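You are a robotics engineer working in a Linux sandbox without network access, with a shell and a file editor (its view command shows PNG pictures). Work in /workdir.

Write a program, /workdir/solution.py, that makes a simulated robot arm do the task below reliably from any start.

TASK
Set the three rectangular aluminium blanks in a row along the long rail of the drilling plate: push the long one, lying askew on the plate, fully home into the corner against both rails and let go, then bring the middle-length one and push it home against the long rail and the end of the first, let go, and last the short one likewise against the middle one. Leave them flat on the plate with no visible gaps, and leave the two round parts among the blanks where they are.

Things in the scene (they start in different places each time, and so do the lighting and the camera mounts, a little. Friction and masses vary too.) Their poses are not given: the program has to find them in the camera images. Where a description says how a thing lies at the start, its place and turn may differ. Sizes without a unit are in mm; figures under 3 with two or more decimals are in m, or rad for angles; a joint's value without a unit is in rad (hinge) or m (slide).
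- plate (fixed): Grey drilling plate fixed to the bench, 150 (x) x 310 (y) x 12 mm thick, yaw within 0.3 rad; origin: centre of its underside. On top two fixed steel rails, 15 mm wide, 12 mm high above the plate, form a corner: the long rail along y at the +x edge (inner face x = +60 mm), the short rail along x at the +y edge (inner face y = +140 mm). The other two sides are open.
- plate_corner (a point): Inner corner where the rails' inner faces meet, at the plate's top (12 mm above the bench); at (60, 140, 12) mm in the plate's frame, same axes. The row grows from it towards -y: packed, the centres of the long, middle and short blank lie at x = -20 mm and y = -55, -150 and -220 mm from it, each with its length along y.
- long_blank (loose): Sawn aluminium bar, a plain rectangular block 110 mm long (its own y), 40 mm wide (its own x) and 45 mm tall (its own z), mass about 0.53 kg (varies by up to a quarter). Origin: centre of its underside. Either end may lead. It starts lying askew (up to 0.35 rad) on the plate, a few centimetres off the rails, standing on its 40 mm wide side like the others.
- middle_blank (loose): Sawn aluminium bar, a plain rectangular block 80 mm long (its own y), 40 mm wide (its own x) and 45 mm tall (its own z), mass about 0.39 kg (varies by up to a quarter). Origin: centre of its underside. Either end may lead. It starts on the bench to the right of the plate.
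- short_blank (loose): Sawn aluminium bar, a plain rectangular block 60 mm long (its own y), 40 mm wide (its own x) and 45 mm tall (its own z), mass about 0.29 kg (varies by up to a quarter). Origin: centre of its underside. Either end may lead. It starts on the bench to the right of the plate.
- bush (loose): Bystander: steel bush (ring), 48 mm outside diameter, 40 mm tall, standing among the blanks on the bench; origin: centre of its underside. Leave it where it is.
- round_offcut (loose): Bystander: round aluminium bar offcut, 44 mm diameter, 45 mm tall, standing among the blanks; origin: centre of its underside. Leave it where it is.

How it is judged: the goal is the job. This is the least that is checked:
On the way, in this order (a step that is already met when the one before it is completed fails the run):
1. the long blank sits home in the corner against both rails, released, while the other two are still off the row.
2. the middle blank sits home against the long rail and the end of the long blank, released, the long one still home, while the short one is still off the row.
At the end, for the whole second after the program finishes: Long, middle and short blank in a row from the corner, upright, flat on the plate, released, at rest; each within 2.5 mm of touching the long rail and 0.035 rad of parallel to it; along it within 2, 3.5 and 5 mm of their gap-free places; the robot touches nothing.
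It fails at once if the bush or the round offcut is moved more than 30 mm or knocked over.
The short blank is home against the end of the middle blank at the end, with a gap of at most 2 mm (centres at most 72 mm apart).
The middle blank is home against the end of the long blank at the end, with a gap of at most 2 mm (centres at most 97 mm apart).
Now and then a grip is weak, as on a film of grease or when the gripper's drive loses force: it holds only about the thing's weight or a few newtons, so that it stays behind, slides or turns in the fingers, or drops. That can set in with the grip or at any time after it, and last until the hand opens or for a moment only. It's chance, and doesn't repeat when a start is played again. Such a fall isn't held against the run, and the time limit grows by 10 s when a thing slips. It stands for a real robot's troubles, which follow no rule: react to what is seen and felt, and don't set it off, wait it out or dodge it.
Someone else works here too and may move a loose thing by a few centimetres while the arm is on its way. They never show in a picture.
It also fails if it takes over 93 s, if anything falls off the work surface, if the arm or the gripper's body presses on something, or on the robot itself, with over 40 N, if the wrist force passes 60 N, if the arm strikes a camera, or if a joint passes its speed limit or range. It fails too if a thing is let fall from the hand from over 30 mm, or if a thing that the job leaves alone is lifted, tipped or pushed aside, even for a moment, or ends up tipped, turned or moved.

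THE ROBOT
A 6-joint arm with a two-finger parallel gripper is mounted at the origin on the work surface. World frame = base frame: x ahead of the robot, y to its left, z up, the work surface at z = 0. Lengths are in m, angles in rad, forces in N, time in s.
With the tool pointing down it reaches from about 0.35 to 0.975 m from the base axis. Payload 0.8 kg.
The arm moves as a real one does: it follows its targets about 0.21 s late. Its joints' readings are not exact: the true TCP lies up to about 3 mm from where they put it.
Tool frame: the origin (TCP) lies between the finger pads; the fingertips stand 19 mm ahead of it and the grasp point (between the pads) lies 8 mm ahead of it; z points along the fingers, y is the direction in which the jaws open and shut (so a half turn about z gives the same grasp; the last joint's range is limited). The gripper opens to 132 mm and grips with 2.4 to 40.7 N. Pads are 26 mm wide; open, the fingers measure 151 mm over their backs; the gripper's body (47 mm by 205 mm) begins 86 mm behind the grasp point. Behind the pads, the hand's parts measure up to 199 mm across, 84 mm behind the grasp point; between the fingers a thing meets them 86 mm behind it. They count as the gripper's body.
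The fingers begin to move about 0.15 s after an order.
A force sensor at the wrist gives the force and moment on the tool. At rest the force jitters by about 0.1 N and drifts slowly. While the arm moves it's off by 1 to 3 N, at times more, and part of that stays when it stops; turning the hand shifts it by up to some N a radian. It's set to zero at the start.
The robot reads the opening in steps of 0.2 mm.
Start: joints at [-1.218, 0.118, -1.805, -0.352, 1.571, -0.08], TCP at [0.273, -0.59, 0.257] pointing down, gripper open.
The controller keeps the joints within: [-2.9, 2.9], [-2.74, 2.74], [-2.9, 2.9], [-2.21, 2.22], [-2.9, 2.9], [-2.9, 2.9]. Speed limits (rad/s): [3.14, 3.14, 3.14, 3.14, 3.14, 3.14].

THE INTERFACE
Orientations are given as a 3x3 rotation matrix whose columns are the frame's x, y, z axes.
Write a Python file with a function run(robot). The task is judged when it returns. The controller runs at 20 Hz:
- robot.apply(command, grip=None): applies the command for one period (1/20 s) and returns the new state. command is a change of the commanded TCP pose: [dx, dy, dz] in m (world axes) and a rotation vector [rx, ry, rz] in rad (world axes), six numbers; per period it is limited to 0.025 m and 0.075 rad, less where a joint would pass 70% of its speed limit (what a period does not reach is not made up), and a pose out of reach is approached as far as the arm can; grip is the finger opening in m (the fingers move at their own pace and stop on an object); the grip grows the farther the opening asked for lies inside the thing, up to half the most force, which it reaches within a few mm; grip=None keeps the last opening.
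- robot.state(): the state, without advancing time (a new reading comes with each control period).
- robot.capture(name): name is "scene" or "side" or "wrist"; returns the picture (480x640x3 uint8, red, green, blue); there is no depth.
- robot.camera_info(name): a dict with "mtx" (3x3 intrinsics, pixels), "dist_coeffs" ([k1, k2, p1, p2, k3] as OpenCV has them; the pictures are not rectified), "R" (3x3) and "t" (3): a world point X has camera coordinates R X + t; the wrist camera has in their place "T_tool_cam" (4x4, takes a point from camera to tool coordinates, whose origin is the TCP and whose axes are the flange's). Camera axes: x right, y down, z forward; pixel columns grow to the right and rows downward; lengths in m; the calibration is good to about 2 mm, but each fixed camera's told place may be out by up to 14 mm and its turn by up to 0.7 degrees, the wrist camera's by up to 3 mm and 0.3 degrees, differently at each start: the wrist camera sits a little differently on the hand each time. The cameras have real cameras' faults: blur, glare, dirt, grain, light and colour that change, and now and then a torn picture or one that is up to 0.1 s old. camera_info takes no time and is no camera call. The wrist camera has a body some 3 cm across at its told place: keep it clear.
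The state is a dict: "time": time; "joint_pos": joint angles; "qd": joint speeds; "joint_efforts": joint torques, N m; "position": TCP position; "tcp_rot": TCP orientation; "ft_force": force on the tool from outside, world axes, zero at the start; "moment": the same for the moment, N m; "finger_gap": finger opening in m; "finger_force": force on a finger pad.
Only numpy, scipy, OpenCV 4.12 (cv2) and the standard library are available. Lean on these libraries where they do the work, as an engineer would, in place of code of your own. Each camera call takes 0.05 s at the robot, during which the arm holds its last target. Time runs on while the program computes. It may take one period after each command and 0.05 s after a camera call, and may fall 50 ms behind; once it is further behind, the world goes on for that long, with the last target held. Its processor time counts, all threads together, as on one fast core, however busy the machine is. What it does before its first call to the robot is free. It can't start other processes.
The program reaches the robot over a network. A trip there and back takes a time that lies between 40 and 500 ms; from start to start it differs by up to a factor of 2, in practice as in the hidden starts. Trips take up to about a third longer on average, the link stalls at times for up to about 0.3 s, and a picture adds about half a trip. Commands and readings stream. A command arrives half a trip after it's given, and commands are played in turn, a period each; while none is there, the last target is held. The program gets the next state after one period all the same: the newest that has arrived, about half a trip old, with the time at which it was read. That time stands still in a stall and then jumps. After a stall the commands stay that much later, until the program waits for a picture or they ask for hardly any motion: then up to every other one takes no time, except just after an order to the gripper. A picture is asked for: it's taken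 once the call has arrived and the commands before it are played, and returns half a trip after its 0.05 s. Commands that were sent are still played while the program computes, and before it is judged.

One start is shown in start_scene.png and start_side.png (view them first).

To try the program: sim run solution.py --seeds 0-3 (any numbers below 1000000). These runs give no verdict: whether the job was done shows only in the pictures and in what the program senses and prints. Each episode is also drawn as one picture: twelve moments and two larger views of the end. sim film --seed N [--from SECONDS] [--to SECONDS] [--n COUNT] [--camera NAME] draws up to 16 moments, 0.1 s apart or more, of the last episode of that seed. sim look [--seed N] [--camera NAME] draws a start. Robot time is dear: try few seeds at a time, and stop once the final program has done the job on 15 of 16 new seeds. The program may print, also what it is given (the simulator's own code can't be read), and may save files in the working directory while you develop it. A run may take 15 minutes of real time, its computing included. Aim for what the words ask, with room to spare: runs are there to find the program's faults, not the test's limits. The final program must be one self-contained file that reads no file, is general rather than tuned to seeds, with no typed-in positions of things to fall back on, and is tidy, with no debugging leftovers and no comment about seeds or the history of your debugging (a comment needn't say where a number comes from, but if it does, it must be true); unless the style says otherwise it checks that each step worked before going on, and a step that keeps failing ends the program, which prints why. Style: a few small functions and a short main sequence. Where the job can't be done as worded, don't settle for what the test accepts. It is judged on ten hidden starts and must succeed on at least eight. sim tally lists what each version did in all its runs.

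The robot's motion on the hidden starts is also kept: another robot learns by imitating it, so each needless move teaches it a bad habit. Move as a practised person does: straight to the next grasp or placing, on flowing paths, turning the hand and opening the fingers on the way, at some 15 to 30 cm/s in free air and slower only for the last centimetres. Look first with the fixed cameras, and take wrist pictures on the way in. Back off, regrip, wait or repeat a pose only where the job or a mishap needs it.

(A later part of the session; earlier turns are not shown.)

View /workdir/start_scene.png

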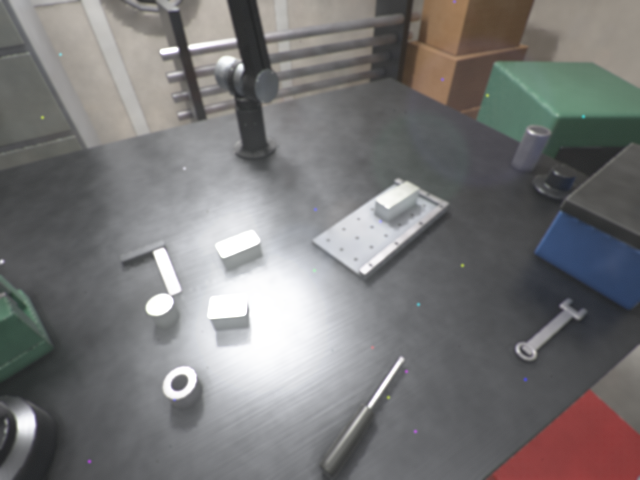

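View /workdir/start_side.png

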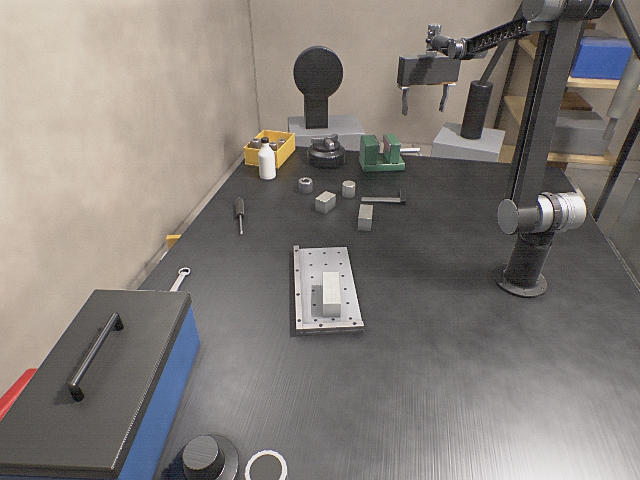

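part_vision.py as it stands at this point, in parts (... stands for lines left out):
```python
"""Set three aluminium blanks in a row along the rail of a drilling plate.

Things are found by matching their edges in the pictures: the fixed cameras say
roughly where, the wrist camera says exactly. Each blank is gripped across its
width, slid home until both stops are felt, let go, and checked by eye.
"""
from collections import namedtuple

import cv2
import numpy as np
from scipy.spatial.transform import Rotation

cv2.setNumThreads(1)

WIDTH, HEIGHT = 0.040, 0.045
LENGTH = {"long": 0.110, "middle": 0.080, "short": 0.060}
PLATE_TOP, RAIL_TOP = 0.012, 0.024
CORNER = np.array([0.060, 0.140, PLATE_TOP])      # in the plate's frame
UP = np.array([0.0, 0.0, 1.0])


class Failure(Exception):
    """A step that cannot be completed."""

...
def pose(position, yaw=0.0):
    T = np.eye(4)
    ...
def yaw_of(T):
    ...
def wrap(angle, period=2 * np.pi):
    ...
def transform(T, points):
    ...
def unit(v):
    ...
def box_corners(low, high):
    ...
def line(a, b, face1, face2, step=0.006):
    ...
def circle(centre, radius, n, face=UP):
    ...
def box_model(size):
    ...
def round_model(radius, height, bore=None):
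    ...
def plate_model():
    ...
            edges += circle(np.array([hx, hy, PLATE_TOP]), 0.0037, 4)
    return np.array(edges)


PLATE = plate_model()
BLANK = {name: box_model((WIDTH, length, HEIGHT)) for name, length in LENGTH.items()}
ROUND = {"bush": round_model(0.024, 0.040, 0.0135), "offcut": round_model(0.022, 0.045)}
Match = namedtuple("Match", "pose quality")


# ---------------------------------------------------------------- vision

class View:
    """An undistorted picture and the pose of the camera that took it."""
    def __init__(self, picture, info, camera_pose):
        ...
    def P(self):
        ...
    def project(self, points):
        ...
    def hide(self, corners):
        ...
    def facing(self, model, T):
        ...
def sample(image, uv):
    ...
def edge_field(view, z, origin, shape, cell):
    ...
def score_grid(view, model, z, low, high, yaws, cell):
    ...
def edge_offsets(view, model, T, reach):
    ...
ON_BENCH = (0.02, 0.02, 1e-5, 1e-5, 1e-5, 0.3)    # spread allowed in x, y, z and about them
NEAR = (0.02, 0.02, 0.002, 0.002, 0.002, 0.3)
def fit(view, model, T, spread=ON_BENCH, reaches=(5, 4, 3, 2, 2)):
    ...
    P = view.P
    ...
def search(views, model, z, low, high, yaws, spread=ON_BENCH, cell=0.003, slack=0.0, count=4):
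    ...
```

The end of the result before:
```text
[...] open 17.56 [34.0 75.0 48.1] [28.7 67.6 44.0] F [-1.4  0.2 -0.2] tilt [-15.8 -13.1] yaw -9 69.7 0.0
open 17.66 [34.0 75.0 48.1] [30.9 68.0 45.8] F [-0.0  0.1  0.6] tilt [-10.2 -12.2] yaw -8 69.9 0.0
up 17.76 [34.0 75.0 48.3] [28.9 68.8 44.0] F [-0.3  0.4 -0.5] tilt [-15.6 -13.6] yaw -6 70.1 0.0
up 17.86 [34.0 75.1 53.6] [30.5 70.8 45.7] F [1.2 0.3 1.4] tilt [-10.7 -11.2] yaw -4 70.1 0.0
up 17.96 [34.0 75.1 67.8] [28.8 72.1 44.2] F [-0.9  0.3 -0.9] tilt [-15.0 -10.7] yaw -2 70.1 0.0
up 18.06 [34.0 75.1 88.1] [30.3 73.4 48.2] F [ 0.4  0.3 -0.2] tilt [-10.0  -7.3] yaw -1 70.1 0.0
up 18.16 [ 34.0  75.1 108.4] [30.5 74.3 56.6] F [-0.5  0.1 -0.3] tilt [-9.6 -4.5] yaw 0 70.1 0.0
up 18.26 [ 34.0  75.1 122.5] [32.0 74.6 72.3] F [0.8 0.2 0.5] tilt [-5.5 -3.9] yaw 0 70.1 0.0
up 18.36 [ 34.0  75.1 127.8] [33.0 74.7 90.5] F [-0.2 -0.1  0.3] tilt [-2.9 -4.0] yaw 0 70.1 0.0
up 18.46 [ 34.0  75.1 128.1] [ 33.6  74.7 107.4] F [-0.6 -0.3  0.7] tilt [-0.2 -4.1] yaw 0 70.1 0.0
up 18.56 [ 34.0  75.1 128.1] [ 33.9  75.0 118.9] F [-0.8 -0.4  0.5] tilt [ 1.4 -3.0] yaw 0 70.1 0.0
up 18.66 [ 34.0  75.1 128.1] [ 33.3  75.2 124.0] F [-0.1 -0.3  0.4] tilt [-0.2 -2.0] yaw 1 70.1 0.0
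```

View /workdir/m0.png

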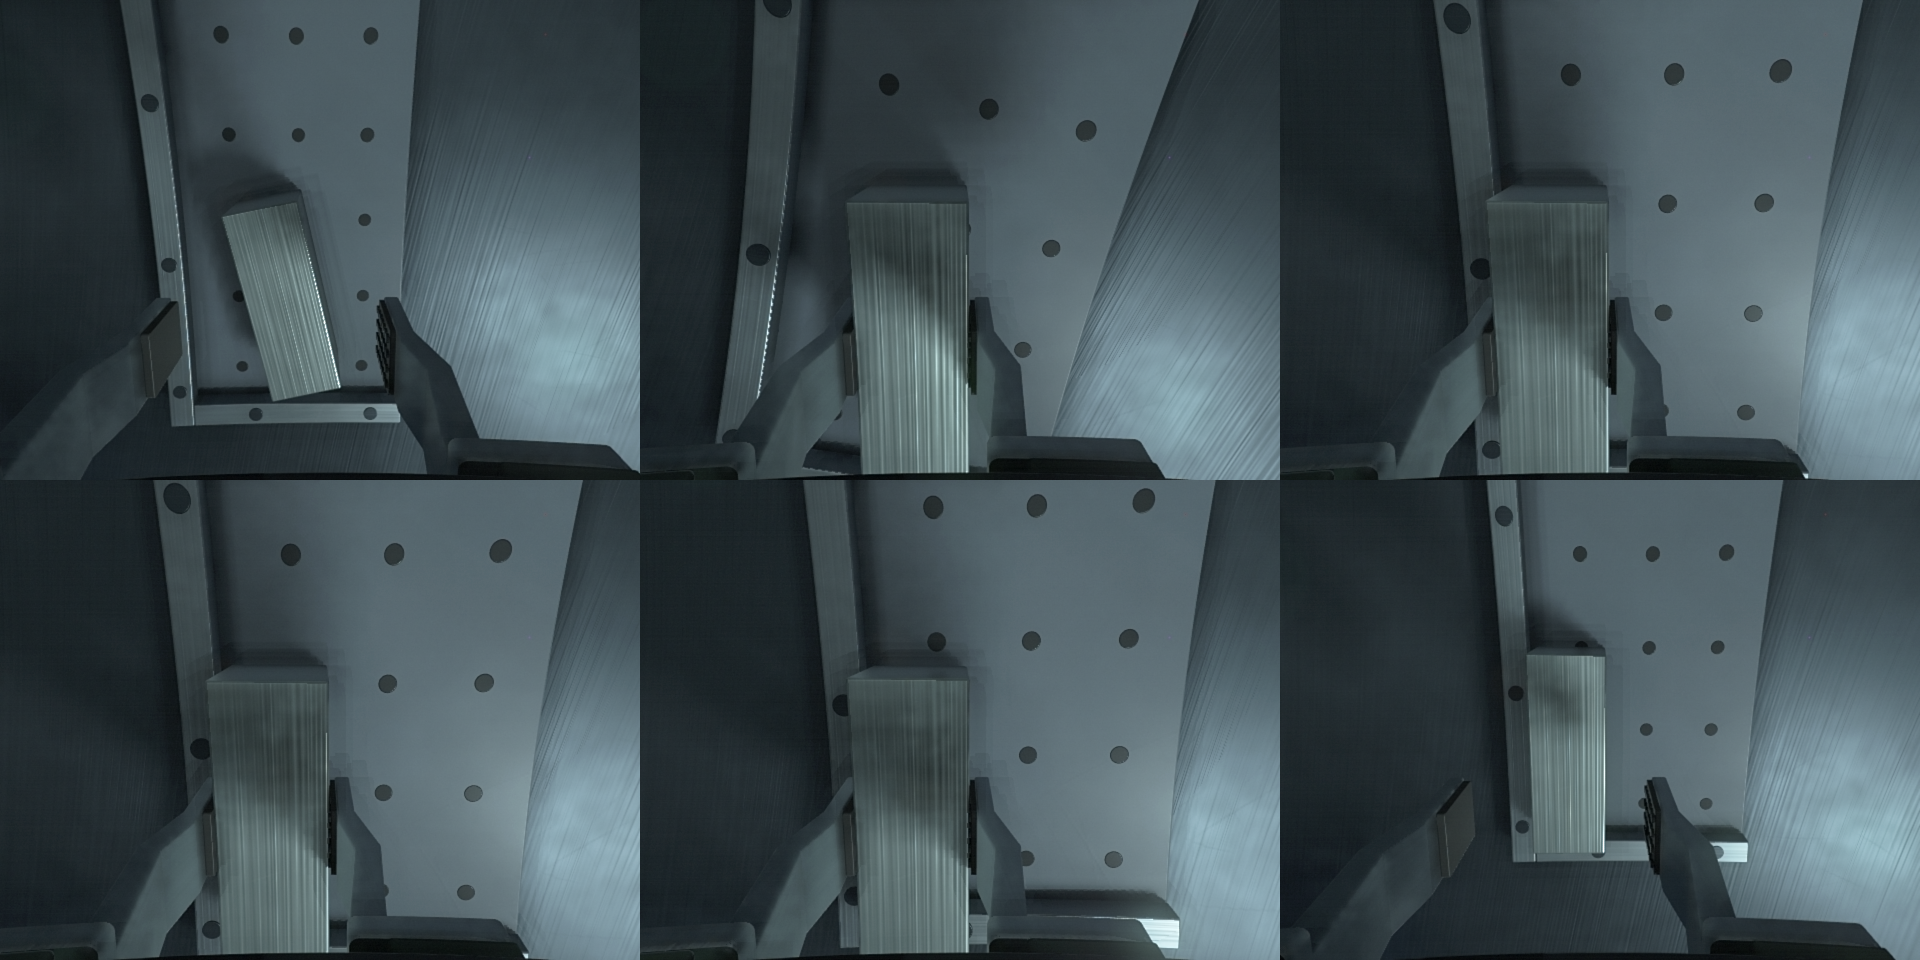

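```bash
cd /workdir; python3 -c "
import pickle,numpy as np,cv2
np.set_printoptions(precision=1,suppress=True,linewidth=220,floatmode='fixed')
L,W,I,c,b=pickle.load(open('data/p2.pkl','rb'));R=c[:3,:3]
q0=[s for t,p,a,s in L if t=='open'][0]['joint_pos']
for i,(t,p,a,s) in enumerate(L):
  if t in('open','up') or i<14: print(t,round(s['time'],2),(s['position']-c[:3,3])@R*1e3,'F',s['ft_force']@R,'q',(s['joint_pos']-q0)*1e3,'tau',s['joint_efforts'],round(s['finger_gap']*1e3,1),round(s['finger_force'],1))
for i,(t,p,a,s) in enumerate(L):
  if t in('close','slide','x','y') and i%6==0: print(t,round(s['time'],2),'F',s['ft_force']@R,'q',(s['joint_pos']-q0)*1e3,'tau',s['joint_efforts'],'M',s['moment']@R*100)
"
```

```text
travel 0.43 [-410.7 -599.0  248.7] F [0.0 0.4 0.3] q [-1396.7  -189.4   304.7   518.0    -7.6 -1641.1] tau [ -0.0 -12.2  14.2  -1.8   0.0   0.0] 132.4 0.0
travel 0.48 [-410.7 -599.0  248.8] F [0.4 0.4 0.7] q [-1396.7  -189.4   304.8   518.0    -7.6 -1641.1] tau [ -0.0 -12.2  14.1  -1.8   0.0  -0.0] 132.4 0.0
travel 0.53 [-410.8 -598.4  247.7] F [-0.5  0.9  0.1] q [-1396.7  -189.1   303.7   519.2    -7.6 -1641.1] tau [  0.1 -12.2  14.2  -1.7   0.0   0.0] 132.4 0.0
travel 0.58 [-410.8 -598.3  247.6] F [ 0.2  0.6 -0.3] q [-1396.7  -189.1   303.6   519.3    -7.6 -1641.1] tau [  0.1 -12.4  14.1  -1.8  -0.0  -0.0] 132.4 0.0
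travel 0.63 [-410.7 -598.9  248.6] F [ 0.1  0.2 -0.1] q [-1396.7  -189.4   304.6   518.1    -7.6 -1641.1] tau [  0.3 -13.2  13.8  -2.0   0.0  -0.0] 130.0 0.0
travel 0.68 [-410.6 -599.1  248.8] F [0.7 0.5 0.1] q [-1396.7  -189.4   304.6   517.2    -7.6 -1641.1] tau [  0.8 -16.1  13.2  -2.5   0.1   0.1] 122.6 0.0
travel 0.73 [-410.7 -599.1  248.2] F [-0.1  0.4 -0.8] q [-1396.7  -189.1   303.7   515.9    -7.6 -1640.3] tau [  1.6 -19.8  12.1  -2.7   0.1   0.0] 113.2 0.0
travel 0.78 [-410.6 -599.5  248.7] F [ 0.0  0.3 -1.0] q [-1396.7  -189.5   303.4   513.5    -7.6 -1639.1] tau [  1.6 -21.0  10.5  -2.7   0.1   0.1] 103.3 0.0
travel 0.83 [-410.3 -600.1  251.0] F [-0.3  0.3 -0.1] q [-1396.7  -192.1   303.7   510.3    -6.9 -1637.2] tau [  1.6 -20.2   7.8  -2.7   0.1   0.1] 93.2 0.0
travel 0.88 [-410.0 -600.7  254.4] F [-0.1  0.0  0.3] q [-1396.5  -196.4   303.4   505.8    -6.7 -1634.6] tau [  1.6 -19.2   6.9  -2.4   0.1   0.1] 84.8 0.0
travel 0.93 [-410.0 -599.6  256.5] F [-0.6  0.3  0.6] q [-1396.2  -202.3   299.7   502.6    -6.7 -1630.9] tau [  2.4 -18.0   6.5  -2.4   0.1   0.1] 81.6 0.0
travel 0.98 [-410.1 -596.6  256.1] F [-1.2 -0.7  0.7] q [-1392.9  -208.5   291.9   500.8   -14.6 -1626.2] tau [  2.8 -18.6   6.9  -2.4   0.2   0.0] 80.6 0.0
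travel 1.03 [-404.9 -591.4  254.5] F [-0.7 -0.7  1.3] q [-1387.0  -215.5   281.2   499.1    -4.6 -1620.1] tau [  2.0 -19.3   7.5  -2.6   0.1   0.1] 80.1 0.0
travel 1.08 [-400.2 -585.7  252.9] F [-0.5  0.4  0.5] q [-1379.3  -223.7   269.0   496.2    -0.8 -1612.6] tau [  1.5 -19.2   7.6  -2.7   0.1   0.1] 80.1 0.0
open 17.06 [34.1 75.1 47.9] F [0.9 0.4 4.2] q [0.0 0.0 0.0 0.0 0.0 0.0] tau [ -1.3 -16.7   5.1  -0.3  -0.5  -0.0] 40.0 20.3
open 17.11 [33.9 75.0 47.9] F [0.9 0.6 4.1] q [ 0.0 -0.4 -0.1  1.1 -0.3  0.6] tau [ -1.0 -16.8   5.1  -0.3  -0.5  -0.0] 40.0 20.3
open 17.16 [33.7 74.9 47.9] F [1.1 0.9 4.1] q [ 0.0 -0.7 -0.2  1.9 -0.6  1.3] tau [ -0.9 -16.9   5.2  -0.4  -0.5  -0.1] 40.0 20.3
open 17.21 [33.6 74.9 47.9] F [0.8 1.3 3.8] q [ 0.1 -0.9 -0.3  2.4 -1.1  1.8] tau [ -0.6 -17.0   5.1  -0.4  -0.5  -0.1] 40.0 20.3
open 17.26 [33.4 74.7 47.8] F [0.5 2.6 3.1] q [ 0.1 -1.1 -0.3  3.4 -2.1  2.4] tau [ -0.4 -17.1   5.1  -0.4  -0.5  -0.1] 40.2 0.0
open 17.31 [30.4 70.7 45.2] F [ 0.9 -0.7 -0.5] q [  0.1  -0.4  -3.3   8.7 -20.7  -2.7] tau [ -0.2 -17.7   5.3  -1.0  -0.1  -0.0] 45.5 0.7
open 17.36 [28.2 69.9 43.2] F [-8.9 -0.5  9.5] q [ -2.5  -0.1  -5.4  13.8 -17.5  -3.8] tau [  0.1 -18.1   6.7  -1.6  -0.1  -0.0] 54.1 5.8
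open 17.41 [30.1 68.7 44.7] F [ 0.0 -0.5 -0.3] q [ -3.6  -0.2  -3.1  11.5 -19.9  10.4] tau [  0.6 -18.1   6.9  -1.6  -0.1  -0.0] 63.3 0.0
open 17.46 [30.8 68.0 46.1] F [-0.2 -0.1  2.6] q [ -4.8  -1.9  -3.1   9.5 -19.7  -2.7] tau [  1.3 -15.9   7.1  -1.6  -0.1  -0.1] 67.7 0.0
open 17.51 [29.7 67.5 44.5] F [ 0.6 -0.3 -0.9] q [ -5.4  -0.6  -3.8  12.0 -20.5   0.9] tau [  1.6 -17.8   7.5  -1.6  -0.1  -0.0] 69.2 0.0
open 17.56 [28.7 67.6 44.0] F [-1.4  0.2 -0.2] q [ -6.0  -1.1  -5.4  12.8 -18.6   1.1] tau [  1.6 -17.8   8.1  -1.6  -0.1   0.0] 69.7 0.0
open 17.61 [30.3 67.7 45.3] F [-0.5  0.4  0.7] q [ -6.0  -1.2  -3.4  10.9 -18.0   1.0] tau [  1.6 -17.9   8.6  -1.6  -0.1   0.0] 69.9 0.0
open 17.66 [30.9 68.0 45.8] F [-0.0  0.1  0.6] q [ -5.6  -1.3  -2.6  10.3 -17.6   1.1] tau [  1.6 -17.8   9.0  -1.6  -0.1   0.0] 69.9 0.0
open 17.71 [29.3 68.5 44.5] F [-0.2  1.0 -0.4] q [ -5.0  -1.3  -4.7  12.2 -17.0   1.0] tau [  1.6 -17.8   9.3  -1.6  -0.1  -0.0] 70.1 0.0
up 17.76 [28.9 68.8 44.0] F [-0.3  0.4 -0.5] q [ -3.8  -0.7  -4.7  12.9 -19.0   1.1] tau [  1.6 -17.8   9.9  -1.6  -0.1  -0.0] 70.1 0.0
up 17.81 [30.2 69.7 45.5] F [-0.3  0.0  1.0] q [ -2.5  -1.5  -3.4  10.9 -18.4   1.0] tau [  1.5 -17.8  10.4  -1.6  -0.1  -0.0] 70.1 0.0
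up 17.86 [30.5 70.8 45.7] F [1.2 0.3 1.4] q [ -1.4  -1.4  -2.9  10.6 -16.6   1.0] tau [  1.5 -17.9  10.6  -1.6  -0.1   0.0] 70.1 0.0
up 17.91 [29.0 71.2 44.3] F [-0.3  0.0 -0.4] q [ -0.1  -0.9  -4.5  12.6 -18.1   1.0] tau [  1.4 -18.8  11.2  -1.8   0.0  -0.0] 70.1 0.0
up 17.96 [28.8 72.1 44.2] F [-0.9  0.3 -0.9] q [  0.6  -1.0  -4.8  12.7 -16.1   1.0] tau [  1.5 -20.8  11.9  -2.0   0.1  -0.0] 70.1 0.0
up 18.01 [29.9 72.9 45.9] F [-0.3  0.3 -0.2] q [  1.2  -2.5  -3.5  11.8 -13.8   1.0] tau [  1.5 -21.0  11.9  -1.2   0.1  -0.0] 70.1 0.0
up 18.06 [30.3 73.4 48.2] F [ 0.4  0.3 -0.2] q [  1.7  -6.7  -2.7  15.5 -12.7   1.0] tau [  1.6 -21.1  12.2  -1.3   0.1  -0.1] 70.1 0.0
up 18.11 [30.3 73.9 51.5] F [ 0.5  0.1 -0.3] q [  1.9 -13.6  -1.5  23.7 -10.9   0.9] tau [  1.5 -21.6  12.7  -1.4   0.1  -0.1] 70.1 0.0
up 18.16 [30.5 74.3 56.6] F [-0.5  0.1 -0.3] q [  2.2 -23.7   0.7  35.4  -9.9   0.6] tau [  1.5 -21.6  12.9  -1.3   0.1  -0.1] 70.1 0.0
up 18.21 [31.2 74.5 63.8] F [-0.2  0.4 -0.4] q [  2.3 -36.8   4.3  50.3  -9.2   0.6] tau [  1.5 -21.0  12.8  -1.4   0.1  -0.1] 70.1 0.0
up 18.26 [32.0 74.6 72.3] F [0.8 0.2 0.5] q [  2.4 -52.1   8.9  68.0  -9.2   0.6] tau [  1.5 -20.1  12.5  -1.2   0.1  -0.1] 70.1 0.0
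up 18.31 [32.6 74.6 81.4] F [ 0.0  0.2 -0.6] q [  2.5 -68.6  14.0  88.0  -9.3   0.6] tau [  1.5 -19.5  12.5  -1.2   0.1  -0.1] 70.1 0.0
up 18.36 [33.0 74.7 90.5] F [-0.2 -0.1  0.3] q [  2.5 -85.1  19.2 108.6  -9.2   0.6] tau [  1.5 -18.8  12.6  -1.2   0.1  -0.1] 70.1 0.0
up 18.41 [33.3 74.7 99.4] F [ 0.6 -1.0  0.2] q [   2.6 -100.6   24.5  128.2   -9.2    0.6] tau [  1.4 -18.2  12.6  -1.2   0.1  -0.1] 70.1 0.0
up 18.46 [ 33.6  74.7 107.4] F [-0.6 -0.3  0.7] q [   2.7 -114.3   29.6  145.6   -9.3    0.6] tau [  1.5 -17.6  12.4  -1.1   0.1  -0.1] 70.1 0.0
up 18.51 [ 33.9  74.8 114.0] F [-0.9  0.3  0.8] q [   2.7 -125.6   33.9  160.1   -9.2    0.6] tau [  1.4 -17.2  12.3  -1.1   0.1  -0.1] 70.1 0.0
up 18.56 [ 33.9  75.0 118.9] F [-0.8 -0.4  0.5] q [   2.7 -134.0   37.3  171.3   -8.3    0.6] tau [  1.3 -17.2  12.4  -1.1   0.1  -0.1] 70.1 0.0
up 18.61 [ 33.7  75.1 122.1] F [-0.0  0.5  0.5] q [   2.7 -139.7   39.4  179.7   -7.7    0.3] tau [  1.2 -17.3  12.6  -1.1   0.1  -0.1] 70.1 0.0
up 18.66 [ 33.3  75.2 124.0] F [-0.1 -0.3  0.4] q [   2.7 -143.4   40.6  185.7   -7.3    0.4] tau [  1.2 -17.7  13.0  -1.2   0.1  -0.1] 70.1 0.0
up 18.71 [ 33.0  75.3 125.1] F [-0.4 -0.7  0.2] q [   2.7 -145.8   41.2  189.8   -6.8    0.3] tau [  1.0 -18.1  13.2  -1.2   0.1  -0.1] 70.1 0.0
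close 5.39 F [-0.1  0.3  0.1] q [ -26.5  -74.4  -96.3  -20.8   -4.9 -239.3] tau [ 1.6 -7.5  5.1 -2.6 -0.1 -0.1] M [0.9 0.0 0.4]
close 5.69 F [-0.2  0.0  0.4] q [ -26.5  -72.4  -96.9  -23.5   -4.9 -239.3] tau [ 1.7 -7.5  5.0 -2.7 -0.1 -0.1] M [ 1.5  0.4 -2.1]
close 5.99 F [-0.9  0.5  0.1] q [ -26.5  -71.9  -97.5  -23.6   -9.4 -243.4] tau [ 1.7 -7.5  5.3 -2.4 -0.2 -0.1] M [ 1.4  6.1 -1.3]
close 6.29 F [-0.2  0.7 -0.3] q [ -26.5  -71.9  -97.5  -23.6   -9.5 -243.4] tau [ 1.8 -7.5  5.2 -2.4 -0.1 -0.0] M [ 0.6  0.5 -0.4]
slide 6.75 F [ 0.0  0.6 -0.2] q [ -26.5  -71.9  -97.5  -23.7   -9.5 -243.4] tau [ 1.8 -7.5  5.3 -2.5 -0.1 -0.1] M [ 1.5 -0.1 -0.8]
slide 7.05 F [-2.5 -0.7  7.0] q [ -24.9  -69.0  -94.6  -25.4  -12.4 -229.2] tau [ 1.6 -4.4 10.2 -1.2  0.1  0.1] M [ 5.0 85.7  4.9]
slide 7.35 F [-3.9 -0.8  7.3] q [ -22.3  -41.7  -57.5  -16.1  -10.9 -134.7] tau [ 1.6 -5.2 10.0 -1.0  0.1  0.1] M [ 5.4 78.8  1.4]
slide 7.65 F [-2.3 -1.7  6.4] q [-12.5 -12.5 -16.7  -5.0 -12.0 -37.0] tau [ 2.0 -6.1  9.9 -1.0  0.1  0.2] M [ 2.9 62.6  5.0]
slide 7.95 F [-2.2 -1.3  6.7] q [ -9.7  -5.1  -6.2  -1.8 -12.0 -11.0] tau [ 2.0 -6.0 10.0 -1.0  0.1  0.2] M [ 4.0 66.4  4.9]
x 8.41 F [-2.8 -1.0  7.3] q [ -9.4  -4.4  -5.1  -1.3 -12.0  -8.6] tau [ 2.0 -5.8 10.1 -1.0  0.0  0.1] M [ 2.6 76.9  4.1]
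x 8.71 F [-3.0 -0.7  6.8] q [ -8.7   1.0   2.6   1.1 -10.0  -7.0] tau [ 1.6 -5.9 10.0 -1.0  0.1  0.1] M [ 5.0 73.9  0.6]
x 9.01 F [-18.8  -1.0  21.2] q [ -6.7   4.3   9.8  10.5 -14.5  -4.3] tau [ 1.4 -0.9 12.2 -1.6  0.1  0.1] M [  0.7 345.3  -4.9]
x 9.31 F [-28.6  -1.5  31.1] q [ -2.8   6.0  14.7  20.6 -25.2  -2.9] tau [ 1.4  2.3 13.8 -2.4  0.3  0.1] M [-25.8 569.3 -11.6]
x 9.61 F [-29.3  -1.5  31.7] q [ -2.8   6.1  15.1  21.8 -25.2  -2.8] tau [ 1.4  2.3 14.1 -2.5  0.3  0.1] M [-24.8 580.7 -13.2]
x 9.91 F [-29.3  -1.8  31.6] q [ -2.8   6.1  15.2  21.8 -25.1  -2.9] tau [ 1.4  1.2 13.4 -2.5  0.2  0.0] M [-27.5 578.7 -12.3]
x 10.21 F [-23.1  -1.6  24.4] q [ -3.1   5.8  14.6  20.7 -24.4  -2.9] tau [ 1.4 -7.7  6.7 -4.0  0.3  0.1] M [-27.1 458.5  -8.9]
x 10.51 F [-4.8 -0.4  9.8] q [ -5.0   4.2   7.7   5.7 -19.1  -3.7] tau [  1.3 -14.9   4.3  -2.6   0.2   0.1] M [-15.4 137.4  -2.1]
y 10.81 F [-3.0 -0.3  7.6] q [ -5.2   3.7   5.9   1.8 -18.5  -3.8] tau [  1.3 -15.8   3.9  -2.3   0.3   0.1] M [-14.2  81.7  -1.1]
y 11.11 F [-2.6 -0.4  7.7] q [ -5.0   3.7   5.8   1.7 -19.1  -3.6] tau [  2.0 -15.2   4.1  -2.2   0.3   0.1] M [-16.1  79.9   1.0]
y 11.41 F [-1.0 -2.6  5.1] q [ -0.4   3.9   5.9   1.1 -25.5   1.6] tau [  3.2 -14.4   4.7  -2.0   0.3   0.2] M [-35.4  41.7   7.7]
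y 11.71 F [-0.4 -2.5  4.0] q [ 11.3   4.1   6.0   0.5 -19.3  15.8] tau [  2.8 -17.0   4.0  -1.0   0.6   0.1] M [-41.4  12.7   1.1]
y 12.01 F [ 2.2 -5.6  2.0] q [ 25.3   2.9   5.2   2.7 -23.6  27.0] tau [  4.8 -18.4   3.6  -0.7   1.2   0.1] M [-84.7 -34.7   1.7]
y 12.31 F [ 1.2 -7.7  3.4] q [ 30.0   2.3   5.1   3.4 -35.6  33.6] tau [  7.0 -17.7   4.2  -0.6   1.3   0.1] M [-124.6  -17.5    3.6]
y 12.61 F [ 0.9 -9.0  4.5] q [ 35.0   2.2   5.3   3.3 -48.4  40.2] tau [  8.1 -16.5   5.1  -0.6   1.6   0.2] M [-156.8  -14.8    7.3]
y 12.91 F [  0.8 -10.8   4.9] q [ 40.0   2.1   5.6   3.2 -61.3  46.8] tau [  9.1 -15.5   5.9  -0.5   1.9   0.2] M [-186.8   -9.9    9.8]
y 13.21 F [  0.4 -11.2   5.8] q [ 41.1   2.1   5.6   3.4 -64.1  48.5] tau [  9.3 -15.3   6.0  -0.6   1.9   0.3] M [-192.3   -9.4   10.4]
y 13.66 F [  0.5 -11.1   5.5] q [ 41.1   2.0   5.6   3.4 -64.1  48.6] tau [  9.1 -15.4   6.0  -0.5   1.9   0.2] M [-193.8   -8.0   13.1]
y 13.96 F [ 1.8 -9.2  3.2] q [ 38.4   2.3   5.6   3.1 -57.2  43.7] tau [  3.4 -18.0   4.4  -0.8   1.9  -0.1] M [-173.0  -40.7    3.0]
y 14.26 F [ 1.0 -2.1  2.4] q [20.1  0.5  2.2  3.9 -8.6 22.4] tau [ -0.5 -18.5   3.7  -1.3   0.8  -0.1] M [-63.9 -44.2  -0.3]
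y 14.56 F [0.7 0.3 1.5] q [14.4 -1.6 -0.3  4.4  5.5 -0.7] tau [ -1.6 -18.5   4.0  -1.8   0.1  -0.1] M [-10.0 -35.7  -2.8]
```

```bash
cd /workdir; cat > part_main.py <<'E'


def best_assignment(candidates):
    """One Match (or None) per name, no two in the same place, of the best total quality."""
    def worth(choice):
        places = [m.pose[:2, 3] for m in choice if m]
        if any(np.linalg.norm(a - b) < 0.038 for a, b in itertools.combinations(places, 2)):
            return -1
        return sum(m.quality for m in choice if m)
    options = [matches + [None] for matches in candidates.values()]
    return dict(zip(candidates, max(itertools.product(*options), key=worth)))


def merged(matches):
    """One Match from those of several views."""
    weights = np.array([m.quality for m in matches]) ** 2 + 1e-6
    T = max(matches, key=lambda m: m.quality).pose.copy()
    T[:3, 3] = np.average([m.pose[:3, 3] for m in matches], 0, weights)
    return Match(T, np.mean([m.quality for m in matches]))


def yaws_for(name):
    return np.arange(18) * np.pi / 18 if name in LENGTH else [0.0]


# ---------------------------------------------------------------- the arm
# A hand pose is (x, y, z, tilt about x, tilt about y, heading of the tool's x axis).

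START = np.array([0.273, -0.590, 0.257, 0, 0, -1.138])
PERIOD = 0.05
FAST, MEDIUM, SLOW, TURN = 0.28, 0.16, 0.07, 1.25     # m/s, m/s, m/s, rad/s
OPEN, SHUT = 0.080, 0.030
FLIP = np.diag([1.0, -1.0, -1.0])


def hand_matrix(hand):
    T = pose(hand[:3], hand[5])
    T[:3, :3] = cv2.Rodrigues(np.array([hand[3], hand[4], 0]))[0] @ T[:3, :3] @ FLIP
    return T


def hand_vector(T, near):
    """The hand pose of a tool frame, with the heading closest to near."""
    tilt = Rotation.align_vectors(-T[:3, 2], UP)[0]
    heading = yaw_of(tilt.inv().as_matrix() @ T[:3, :3])
    return np.array([*T[:3, 3], *tilt.as_rotvec()[:2], near + wrap(heading - near)])


def shifted(hand, offset):
    return hand + np.r_[offset, 0, 0, 0]


def at_height(hand, z):
    return shifted(hand, UP * (z - hand[2]))


class Arm:
    def __init__(self, robot):
        self.robot, self.target, self.opening = robot, START, None
        self.history = [robot.state()]

    @property
    def state(self):
        return self.history[-1]

    @property
    def tool(self):
        T = pose(self.state["position"])
        T[:3, :3] = self.state["tcp_rot"]
        return T

    @property
    def force(self):
        return np.mean([s["ft_force"] for s in self.history[-2:]], 0)

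    @property
    def speed(self):
        """Of the TCP over the last readings; unknown counts as fast."""
        old = self.history[-3:][0]
        span = self.state["time"] - old["time"]
        return np.linalg.norm(self.state["position"] - old["position"]) / span if span else np.inf

    def step(self, target):
        turn = hand_matrix(target)[:3, :3] @ hand_matrix(self.target)[:3, :3].T
        command = np.r_[(target - self.target)[:3], cv2.Rodrigues(turn)[0].ravel()]
        self.history.append(self.robot.apply(command, self.opening))
        self.target = target

    def move(self, *legs, stop=lambda: False):
        """Flow through the legs (hand pose, speed), rounding the corners. False if stopped."""
        steps, last = [], self.target
        for hand, speed in legs:
            change = hand - last
            time = max(np.linalg.norm(change[:3]) / speed, np.linalg.norm(change[3:]) / TURN)
            n = int(time / PERIOD) + 1
            steps, last = steps + [change / n] * n, hand
        window = np.hanning(9)[1:-1]
        for change in convolve(steps, (window / window.sum())[:, None]):
            self.step(self.target + change)
            if stop():
                return False
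        return True

    def wait(self, done, limit=1.5):
        for _ in range(round(limit / PERIOD)):
            if done():
                return True
            self.step(self.target)
        return done()

    def settle(self, speed=0.015, stop=lambda: False):
        """Let the arm catch up with its target. False if stopped."""
        def arrived():
            return self.speed < speed and np.linalg.norm(self.state["position"] - self.target[:3]) < 0.02
        self.wait(lambda: arrived() or stop())
        return not stop()

    def fixed_view(self, name):
        info, T = self.robot.camera_info(name), np.eye(4)
        T[:3, :3], T[:3, 3] = info["R"], info["t"]
        return View(self.robot.capture(name), info, np.linalg.inv(T))

    def wrist_view(self):
        """A wrist picture with the fingers and their carriages masked out."""
        picture, info = self.robot.capture("wrist"), self.robot.camera_info("wrist")
        self.history.append(self.robot.state())
        view = View(picture, info, self.tool @ info["T_tool_cam"])
        y = self.state["finger_gap"] / 2
        finger = np.vstack([box_corners((-0.015, y - 0.002, 0), (0.015, y + 0.011, 0.021)),
                            box_corners((-0.015, y + 0.006, -0.06), (0.015, y + 0.026, -0.05))])
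        carriage = box_corners((-0.02, y, -0.07), (0.016, y + 0.06, -0.058))
        for part, side in itertools.product((finger, carriage), (1, -1)):
            view.hide(transform(self.tool, part * (1, side, 1)))
        view.hide(transform(self.tool, box_corners((-0.02, -0.1, -0.085), (0.022, 0.1, -0.078))))
        return view


# ---------------------------------------------------------------- the scene

GOOD = 0.42           # quality from which a match in a wrist picture is believed


def slot(name):
    """A blank's place in the row, in the plate's frame."""
    before = sum(LENGTH[other] for other in ROW[:ROW.index(name)])
    return pose(CORNER - (WIDTH / 2, before + LENGTH[name] / 2, 0))


def blank_corners(name, T):
    half = np.array([WIDTH, LENGTH[name], 0]) / 2
    return transform(T, box_corners(-half, half + UP * HEIGHT))


class Scene:
    """Where the plate and the loose things were last seen."""

    def __init__(self, arm):
        self.arm, self.things, self.seated = arm, {}, []
        for _ in range(3):
            if self.survey():
                return
        raise Failure("the fixed cameras do not show the plate and the blanks")

    def survey(self):
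        """Find everything roughly with the two fixed cameras."""
        views = [self.arm.fixed_view(name) for name in ("scene", "side")]
        plates = search(views, PLATE, 0, (0.35, -0.15), (0.8, 0.35), np.arange(-8, 9) * 0.04,
                        cell=0.004, slack=0.016, count=2)[0]
        self.plate, quality = merged(plates)
        for view, match in zip(views, plates):
            view.camera_pose[:3, 3] += self.plate[:3, 3] - match.pose[:3, 3]
        low, high = (0.33, -0.50), (0.80, self.plate[1, 3] - 0.15)
        found = best_assignment({
            name: [merged(ms) for ms in search(views, MODEL[name], 0, low, high, yaws_for(name),
                                               cell=0.004, slack=0.008)]
            for name in MODEL if name != "long"})
        self.things = {name: match.pose for name, match in found.items() if match}
        self.things["long"] = self.plate @ pose(slot("long")[:3, 3] - (0.035, 0.03, 0))
        return quality > 0.3 and all(found[name] and found[name].quality > 0.25 for name in ROW[1:])

    def see_plate(self, view):
        """Fit the plate in a wrist picture, and carry the view over into its frame."""
        xy, yaws = self.plate[:2, 3], yaw_of(self.plate) + np.arange(-2, 3) * 0.02
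        match = search([view], PLATE, 0, xy - 0.024, xy + 0.024, yaws,
                       (0.02, 0.02, 0.005, 0.01, 0.01, 0.1), count=2)[0][0]
        if match.quality < GOOD:
            return False
        self.plate = match.pose
        view.camera_pose = np.linalg.inv(self.plate) @ view.camera_pose
        return True

    def on_plate(self, name):
        local = np.linalg.inv(self.plate) @ self.things[name]
        return abs(local[0, 3]) < 0.075 and abs(local[1, 3]) < 0.155

    def see_on_plate(self, view, name):
        if not self.see_plate(view):
            return False
        xy = (np.linalg.inv(self.plate) @ self.things[name])[:2, 3]
        match = search([view], MODEL[name], PLATE_TOP, xy - 0.06, xy + 0.06, yaws_for(name))[0][0]
        if match.quality >= GOOD:
            self.things[name] = self.plate @ match.pose
        return match.quality >= GOOD

    def see_on_bench(self, view, wanted):
        """Update whatever stands on the bench below the hand."""
        xy, candidates = self.arm.state["position"][:2], {}
        for name in MODEL:
            if name in self.things and self.on_plate(name) and name != wanted:
                continue
            found = search([view], MODEL[name], 0, xy - 0.13, xy + 0.13, yaws_for(name), NEAR, count=3)
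            candidates[name] = [m for m, in found if m.quality >= GOOD]
        found = best_assignment(candidates)
        self.things.update({name: match.pose for name, match in found.items() if match})
        return found[wanted] is not None

    def see(self, name):
        """Look at a blank from where the hand is. True if it was found."""
        for _ in range(2):
            look = self.see_on_plate if self.on_plate(name) else self.see_on_bench
            if look(self.arm.wrist_view(), name):
                return True
        return False

    def see_held(self, name, expected):
        """The blank's pose in the tool frame (None if not seen); the plate is seen afresh."""
        for _ in range(2):
            view, tool = self.arm.wrist_view(), self.arm.tool
            matches = [fit(view, MODEL[name], tool @ expected @ pose((0, shift, 0)),
                           (0.01, 0.01, 0.003, 0.01, 0.01, 0.02), (12, 8, 5, 3, 2))
                       for shift in (0, -0.006, 0.006)]
            match = max(matches, key=lambda m: m.quality)
            view.hide(blank_corners(name, match.pose))
            if self.see_plate(view) and match.quality >= GOOD:
                return np.linalg.inv(tool) @ match.pose
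        return None

    def off_home(self, name):
        """Gap to the long rail, gap along it and angle to it."""
        local = np.linalg.inv(self.plate @ slot(name)) @ self.things[name]
        return np.array([-local[0, 3], -local[1, 3], wrap(yaw_of(local), np.pi)])

    def is_home(self, name):
        return np.all(np.abs(self.off_home(name)) < (0.0015, 0.0013, 0.02))

    def room_for(self, name, points):
        """The least level distance from the points to any other loose thing."""
        room = np.inf
        for other, T in self.things.items():
            local = np.abs(transform(np.linalg.inv(T), points)[:, :2])
            if other not in LENGTH:
                room = min(room, np.linalg.norm(local, axis=1).min() - 0.024)
            elif other != name:
                outside = np.maximum(local - (WIDTH / 2, LENGTH[other] / 2), 0)
                room = min(room, np.linalg.norm(outside, axis=1).min())
        return room


# ---------------------------------------------------------------- the steps

GRIP_HEIGHT = 0.041   # TCP over a blank's underside: the fingertips clear the rails by 10 mm
HOVER = 0.064         # above the grip
CARRY = 0.068         # a carried blank's underside over the bench


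def grip_pose(scene, name):
    """Jaws across the blank's middle, the camera to the side that needs least turning."""
    T, in_row = scene.things[name], yaw_of(scene.plate) - np.pi / 2
    heading = in_row + wrap(yaw_of(T) - np.pi / 2 - in_row, np.pi)
    return np.array([*transform(T, UP * GRIP_HEIGHT), 0, 0, heading])


def find(arm, scene, name):
    """Come to hover over a blank and see exactly where it lies."""
    for height in (HOVER, HOVER + 0.12):
        arm.opening = OPEN
        arm.move((shifted(grip_pose(scene, name), UP * height), FAST))
        arm.settle()
        if scene.see(name):
            return
    raise Failure(f"the {name} blank is nowhere to be seen")


def choose_grip(scene, name):
    """The hand pose and opening that keep the fingers clear of the blank's neighbours."""
    hand, options = grip_pose(scene, name), []
    along = hand_matrix(hand)[:3, 0]
    for shift, opening in itertools.product((0, 0.008, -0.008, 0.016, -0.016), (OPEN, 0.068, 0.056)):
        trial = shifted(hand, along * shift)
        tips = [(x, side * (opening / 2 + y), 0) for x in (-0.013, 0, 0.013)
                for y in (0, 0.012) for side in (1, -1)]
        room = scene.room_for(name, transform(hand_matrix(trial), tips))
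        options.append((min(room, 0.008), trial, opening))
    return max(options, key=lambda option: option[0])[1:]


def holding(arm):
    return abs(arm.state["finger_gap"] - WIDTH) < 0.003


def grasp(arm, scene, name):
    """Come down round the blank and grip it. Returns its expected pose in the tool frame."""
    hand, arm.opening = choose_grip(scene, name)
    free = arm.force

    def bumped():
        return arm.force[2] - free[2] > 7

    legs = [(shifted(hand, UP * 0.05), MEDIUM), (shifted(hand, UP * 0.025), MEDIUM), (hand, SLOW)]
    if not (arm.move(*legs, stop=bumped) and arm.settle(0.04, stop=bumped)):
        return None
    arm.opening = SHUT
    arm.wait(lambda: arm.state["finger_gap"] < WIDTH + 0.001 and arm.state["finger_force"] > 1)
    arm.step(arm.target)
    if not holding(arm):
        return None
    held = np.linalg.inv(arm.tool) @ scene.things[name]
    if held[0, 1] > 0:
        held = held @ pose(0, np.pi)
    return np.array([[0, -1, 0, held[0, 3]], [-1, 0, 0, 0], [0, 0, -1, held[2, 3]], [0, 0, 0, 1]])


def hand_for(arm, scene, name, held, offset=(0, 0, 0)):
    """The hand pose that puts the held blank in its slot, plus an offset in the plate's axes."""
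    tool = scene.plate @ slot(name) @ pose(offset) @ np.linalg.inv(held)
    return hand_vector(tool, yaw_of(scene.plate) - np.pi / 2)


def carry(arm, scene, name, held):
    """Lift the blank over its neighbours and bring it just above its place."""
    over = hand_for(arm, scene, name, held, (-0.008, -0.014, 0.018))
    z = CARRY + held[2, 3]
    way = over - at_height(arm.target, over[2])
    descent = min(0.5, 0.05 / np.linalg.norm(way[:3]))
    legs = [(at_height(arm.target, z), MEDIUM), (at_height(over - descent * way, z), FAST), (over, MEDIUM)]

    def lost():
        return not holding(arm)

    return arm.move(*legs, stop=lost) and arm.settle(0.025, stop=lost)


def push_home(arm, scene, name, held):
    """Slide the blank up to its end stop, then against the long rail, until both are felt."""
    home, axes = hand_for(arm, scene, name, held), scene.plate[:3, :3]
    home[3:5] = 0
    free = arm.force
    near = shifted(home, axes @ (-0.003, 0.0, 0.001))
    legs = [(near, SLOW)]
    if arm.target[2] > near[2] + 0.008:
        legs.insert(0, (shifted(near, axes @ (-0.002, -0.008, 0.001)), SLOW))

    def trouble():
        return not holding(arm) or np.linalg.norm(arm.force - free) > 22

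    if not arm.move(*legs, stop=trouble):
        return False
    # The wrist gives way along the rail, so the hand leans into the push to stay upright.
    pushes = ((1, np.r_[axes[:, 1], 2.5 * axes[:2, 0], 0], 0.025, 0.024, 4.0),
              (0, np.r_[axes[:, 0], 0, 0, 0], 0.010, 0.012, 3.5))
    for axis, direction, speed, travel, firm in pushes:
        for _ in range(round(travel / speed / PERIOD)):
            arm.step(arm.target + direction * speed * PERIOD)
            to_go = (home[:3] - arm.state["position"]) @ axes[:, axis]
            pressure = (free - arm.force) @ axes[:, axis]
            if trouble():
                return False
            if pressure > (firm if to_go < 0.0015 else 3 * firm):
                break
    return True


def let_go(arm, scene, name):
    """Open the fingers and rise to where the blank can be seen."""
    arm.opening = OPEN
    arm.wait(lambda: arm.state["finger_gap"] > WIDTH + 0.004, 1.0)
    hand = hand_vector(arm.tool, arm.target[5])
    hand[3:5] = 0
    arm.move((shifted(hand, UP * HOVER), MEDIUM))
    arm.settle(0.05)


def attempt(arm, scene, name):
    """One try at taking a blank from where it was seen to its place."""
    held = grasp(arm, scene, name)
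    if held is not None:
        gap, short_of, angle = scene.off_home(name)
        slides = scene.on_plate(name) and short_of > -0.003 and abs(angle) < 0.7
        arrived = slides or carry(arm, scene, name, held)
        seen = scene.see_held(name, held) if arrived else None
        if arrived and holding(arm):
            held = held if seen is None else seen
            push_home(arm, scene, name, held)
        below = arm.tool @ held
        scene.things[name] = pose([*below[:2, 3], 0], yaw_of(below))
        scene.things[name][2, 3] = PLATE_TOP * scene.on_plate(name)
    let_go(arm, scene, name)


def seat(arm, scene, name):
    """Put a blank in its place in the row, trying again until it is seen to be there."""
    find(arm, scene, name)
    for _ in range(5):
        attempt(arm, scene, name)
        if not scene.see(name):
            find(arm, scene, name)
        if scene.is_home(name):
            return
    raise Failure(f"the {name} blank will not stay in its place")


def run(robot):
    arm = Arm(robot)
    try:
        scene = Scene(arm)
        for name in ROW:
            seat(arm, scene, name)
            gap, short_of, _ = scene.off_home(name) * 1000
            print(f"{name} blank home: {gap:.1f} mm off the rail, {short_of:.1f} mm along it")
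    except Failure as reason:
        print("Stopped:", reason)
E
python3 - <<'E'
s=open('/workdir/part_vision.py').read()
s=s.replace("from collections import namedtuple\n","import itertools\nfrom collections import namedtuple\n").replace("from scipy.spatial","from scipy.signal import convolve\nfrom scipy.spatial")
s=s.replace('"short": 0.060}\n','"short": 0.060}\nROW = list(LENGTH)\n')
s=s.replace('Match = namedtuple','MODEL = {**BLANK, **ROUND}\nMatch = namedtuple')
open('/workdir/solution.py','w').write(s+open('/workdir/part_main.py').read())
E
cat > devtail.py <<'E'


# ---- development logging
import pickle as _pk, traceback as _tb
_L={'steps':[],'pics':[],'ev':[],'fits':[]};_tag=['']
class _R:
    def __init__(s,r): s.r=r
    def state(s): return s.r.state()
    def camera_info(s,n): return s.r.camera_info(n)
    def apply(s,c,g=None): return s.r.apply(c,g)
    def capture(s,n):
        im=s.r.capture(n);_L['pics'].append((n,im,s.r.state(),_tag[-1]));return im
_os=Arm.step
def _st(s,t):
    _os(s,t);_L['steps'].append((_tag[-1],t,s.opening,s.state))
Arm.step=_st
def _fmt(r):
    if isinstance(r,np.ndarray) and r.shape==(4,4): return 'xyz %s R2 %s'%((r[:3,3]*1e3).round(1),r[:3,2].round(3))
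    return str(r)
def _w(f,n):
    def g(*a,**k):
        _tag.append(n);t0=_rb.state()['time']
        try: r=f(*a,**k)
        finally: _tag.pop()
        nm=[x for x in a if isinstance(x,str)];sc=[x for x in a if isinstance(x,Scene)]
        ex=''
        if n=='see' : ex=_fmt(sc[0].things[nm[0]])+' off '+str((sc[0].off_home(nm[0])*1e3).round(1))
        if sc and hasattr(sc[0],'plate'): _L['plate']=sc[0].plate
        _L['ev'].append('%5.1f-%5.1f %s %s -> %s %s'%(t0,_rb.state()['time'],n,nm[:1],_fmt(r),ex));return r
    return g
for _n in ('find','grasp','carry','push_home','let_go','upright','set_down','stand_up'):
    if _n in globals(): globals()[_n]=_w(globals()[_n],_n)
for _n in ('see','see_held','survey'): setattr(Scene,_n,_w(getattr(Scene,_n),_n))
_of=fit
def fit(view,model,T,*a,**k):
    m=_of(view,model,T,*a,**k)
    nm=[n for n,v in {**MODEL,'plate':PLATE}.items() if v is model]
    _L['fits'].append((len(_L['pics'])-1,nm[0] if nm else 'other',np.linalg.inv(view.camera_pose)@m.pose,m.quality,view.K[0,0],model if not nm else None));return m
_run=run
def run(robot):
    global _rb
    _rb=robot;_L['info']={n:robot.camera_info(n) for n in('scene','side','wrist')}
    try: _run(_R(robot))
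    except Exception: print(_tb.format_exc())
    name='data/r_%d.pkl'%int(abs(_L['info']['scene']['t'][0])*1e6)
    print(name);_pk.dump(_L,open(name,'wb'))
    if VERBOSE: print('\n'.join(_L['ev']))
E
cat > dev.sh <<'E'
#!/bin/bash
(cat solution.py; echo "VERBOSE=${2:-1}"; cat devtail.py) > dev.py; sim run dev.py --seeds $1
E
chmod +x dev.sh; ./dev.sh 0-1
```

```text
seed 0: ran (27.41 s, 0.97 s of it while the program computed)
  peaks (forces smoothed over 0.04 s; joint_speed as a share of its limit): {'wrist_N': 12.05, 'joint_speed': 0.63}
  printed:
    long blank home: 0.4 mm off the rail, -0.7 mm along it
    middle blank home: 0.4 mm off the rail, -0.8 mm along it
    Stopped: the short blank is nowhere to be seen
    data/r_238774.pkl
      0.0-  0.6 survey [] -> True 
      4.3-  4.5 see ['long'] -> True xyz [593.5 112.9  14.2] R2 [-0.001 -0.002  1.   ] off [  40.9   42.6 -310.3]
      0.6-  4.5 find ['long'] -> None 
      4.5-  6.3 grasp ['long'] -> xyz [-0.3  0.  41.8] R2 [ 0.  0. -1.] 
      6.3-  6.5 see_held ['long'] -> None 
      6.5-  8.8 push_home ['long'] -> True 
      8.8- 10.1 let_go ['long'] -> None 
     10.1- 10.3 see ['long'] -> True xyz [625.7 156.4  14.1] R2 [0.    0.006 1.   ] off [ 0.4 -0.7  2.1]
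     12.9- 13.1 see ['middle'] -> True xyz [ 506.6 -303.2    1.4] R2 [ 0. -0.  1.] off [207.  331.7 375.1]
     10.3- 13.1 find ['middle'] -> None 
     13.1- 14.9 grasp ['middle'] -> xyz [ 0.1  0.  41.7] R2 [ 0.  0. -1.] 
     14.9- 17.6 carry ['middle'] -> True 
     17.6- 17.8 see_held ['middle'] -> xyz [-0.5  0.4 42.5] R2 [-0.002  0.002 -1.   ] 
     17.8- 20.2 push_home ['middle'] -> True 
     20.2- 21.5 let_go ['middle'] -> None 
     21.5- 21.7 see ['middle'] -> True xyz [642.7  68.8  14. ] R2 [-0.002  0.004  1.   ] off [ 0.4 -0.8 -3.8]
     23.8- 24.4 see ['short'] -> False xyz [ 417.7 -315.7    0. ] R2 [0. 0. 1.] off [ 295.9  262.5 1183.9]
     25.7- 26.1 see ['short'] -> False xyz [ 417.7 -315.7    0. ] R2 [0. 0. 1.] off [ 295.9  262.5 1183.9]
seed 1: ran (39.3 s, 1.08 s of it while the program computed)
  peaks (forces smoothed over 0.04 s; joint_speed as a share of its limit): {'wrist_N': 26.04, 'joint_speed': 0.71}
  printed:
    long blank home: 0.3 mm off the rail, -0.2 mm along it
    middle blank home: 0.5 mm off the rail, -0.9 mm along it
    short blank home: 0.4 mm off the rail, -0.7 mm along it
    data/r_274041.pkl
      0.0-  0.7 survey [] -> True 
      4.3-  4.6 see ['long'] -> True xyz [546.4 135.9  13.6] R2 [-0.001 -0.001  1.   ] off [ 43.4  26.  207.4]
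      0.7-  4.6 find ['long'] -> None 
      4.6-  6.4 grasp ['long'] -> xyz [-0.6  0.  41.4] R2 [ 0.  0. -1.] 
      6.4-  6.8 see_held ['long'] -> None 
      6.8-  9.0 push_home ['long'] -> True 
      9.0- 10.3 let_go ['long'] -> None 
     10.3- 10.5 see ['long'] -> True xyz [583.2 171.2  13.6] R2 [-0.001  0.001  1.   ] off [ 0.3 -0.2  3.6]
     13.1- 13.3 see ['middle'] -> True xyz [ 596.  -314.6   -0.8] R2 [ 0. -0.  1.] off [ 79.8 384.2 471.5]
     10.5- 13.3 find ['middle'] -> None 
     13.3- 15.0 grasp ['middle'] -> xyz [-0.5  0.  41.7] R2 [ 0.  0. -1.] 
     15.0- 17.8 carry ['middle'] -> True 
     17.8- 18.1 see_held ['middle'] -> xyz [-0.4 -2.5 40.7] R2 [-0.001  0.002 -1.   ] 
     18.1- 20.8 push_home ['middle'] -> True 
     20.8- 22.0 let_go ['middle'] -> None 
     22.0- 22.2 see ['middle'] -> True xyz [601.1  76.5  13.7] R2 [-0.001  0.002  1.   ] off [ 0.5 -0.9  1.9]
     24.5- 24.7 see ['short'] -> True xyz [ 469.3 -295.9   -0.6] R2 [0. 0. 1.] off [ 199.1  270.5 -870.6]
     22.2- 24.7 find ['short'] -> None 
     24.7- 26.4 grasp ['short'] -> xyz [-0.5  0.  41.5] R2 [ 0.  0. -1.] 
     26.4- 29.0 carry ['short'] -> True 
     29.0- 29.4 see_held ['short'] -> None 
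     29.4- 32.0 push_home ['short'] -> True 
     32.0- 33.2 let_go ['short'] -> None 
     33.2- 33.4 see ['short'] -> True xyz [631.1 -34.6  13.6] R2 [-0.001  0.001  1.   ] off [-8.2 44.   1.5]
     33.4- 36.4 grasp ['short'] -> None 
     36.4- 37.7 let_go ['short'] -> None 
     37.7- 37.9 see ['short'] -> True xyz [614.4   8.1  13.7] R2 [ 0.001 -0.     1.   ] off [ 0.4 -0.7  9.1]
seed 0 drawn, picture: /workdir/pics/film_10_0.png
seed 1 drawn, picture: /workdir/pics/film_10_1.png
2 run
```

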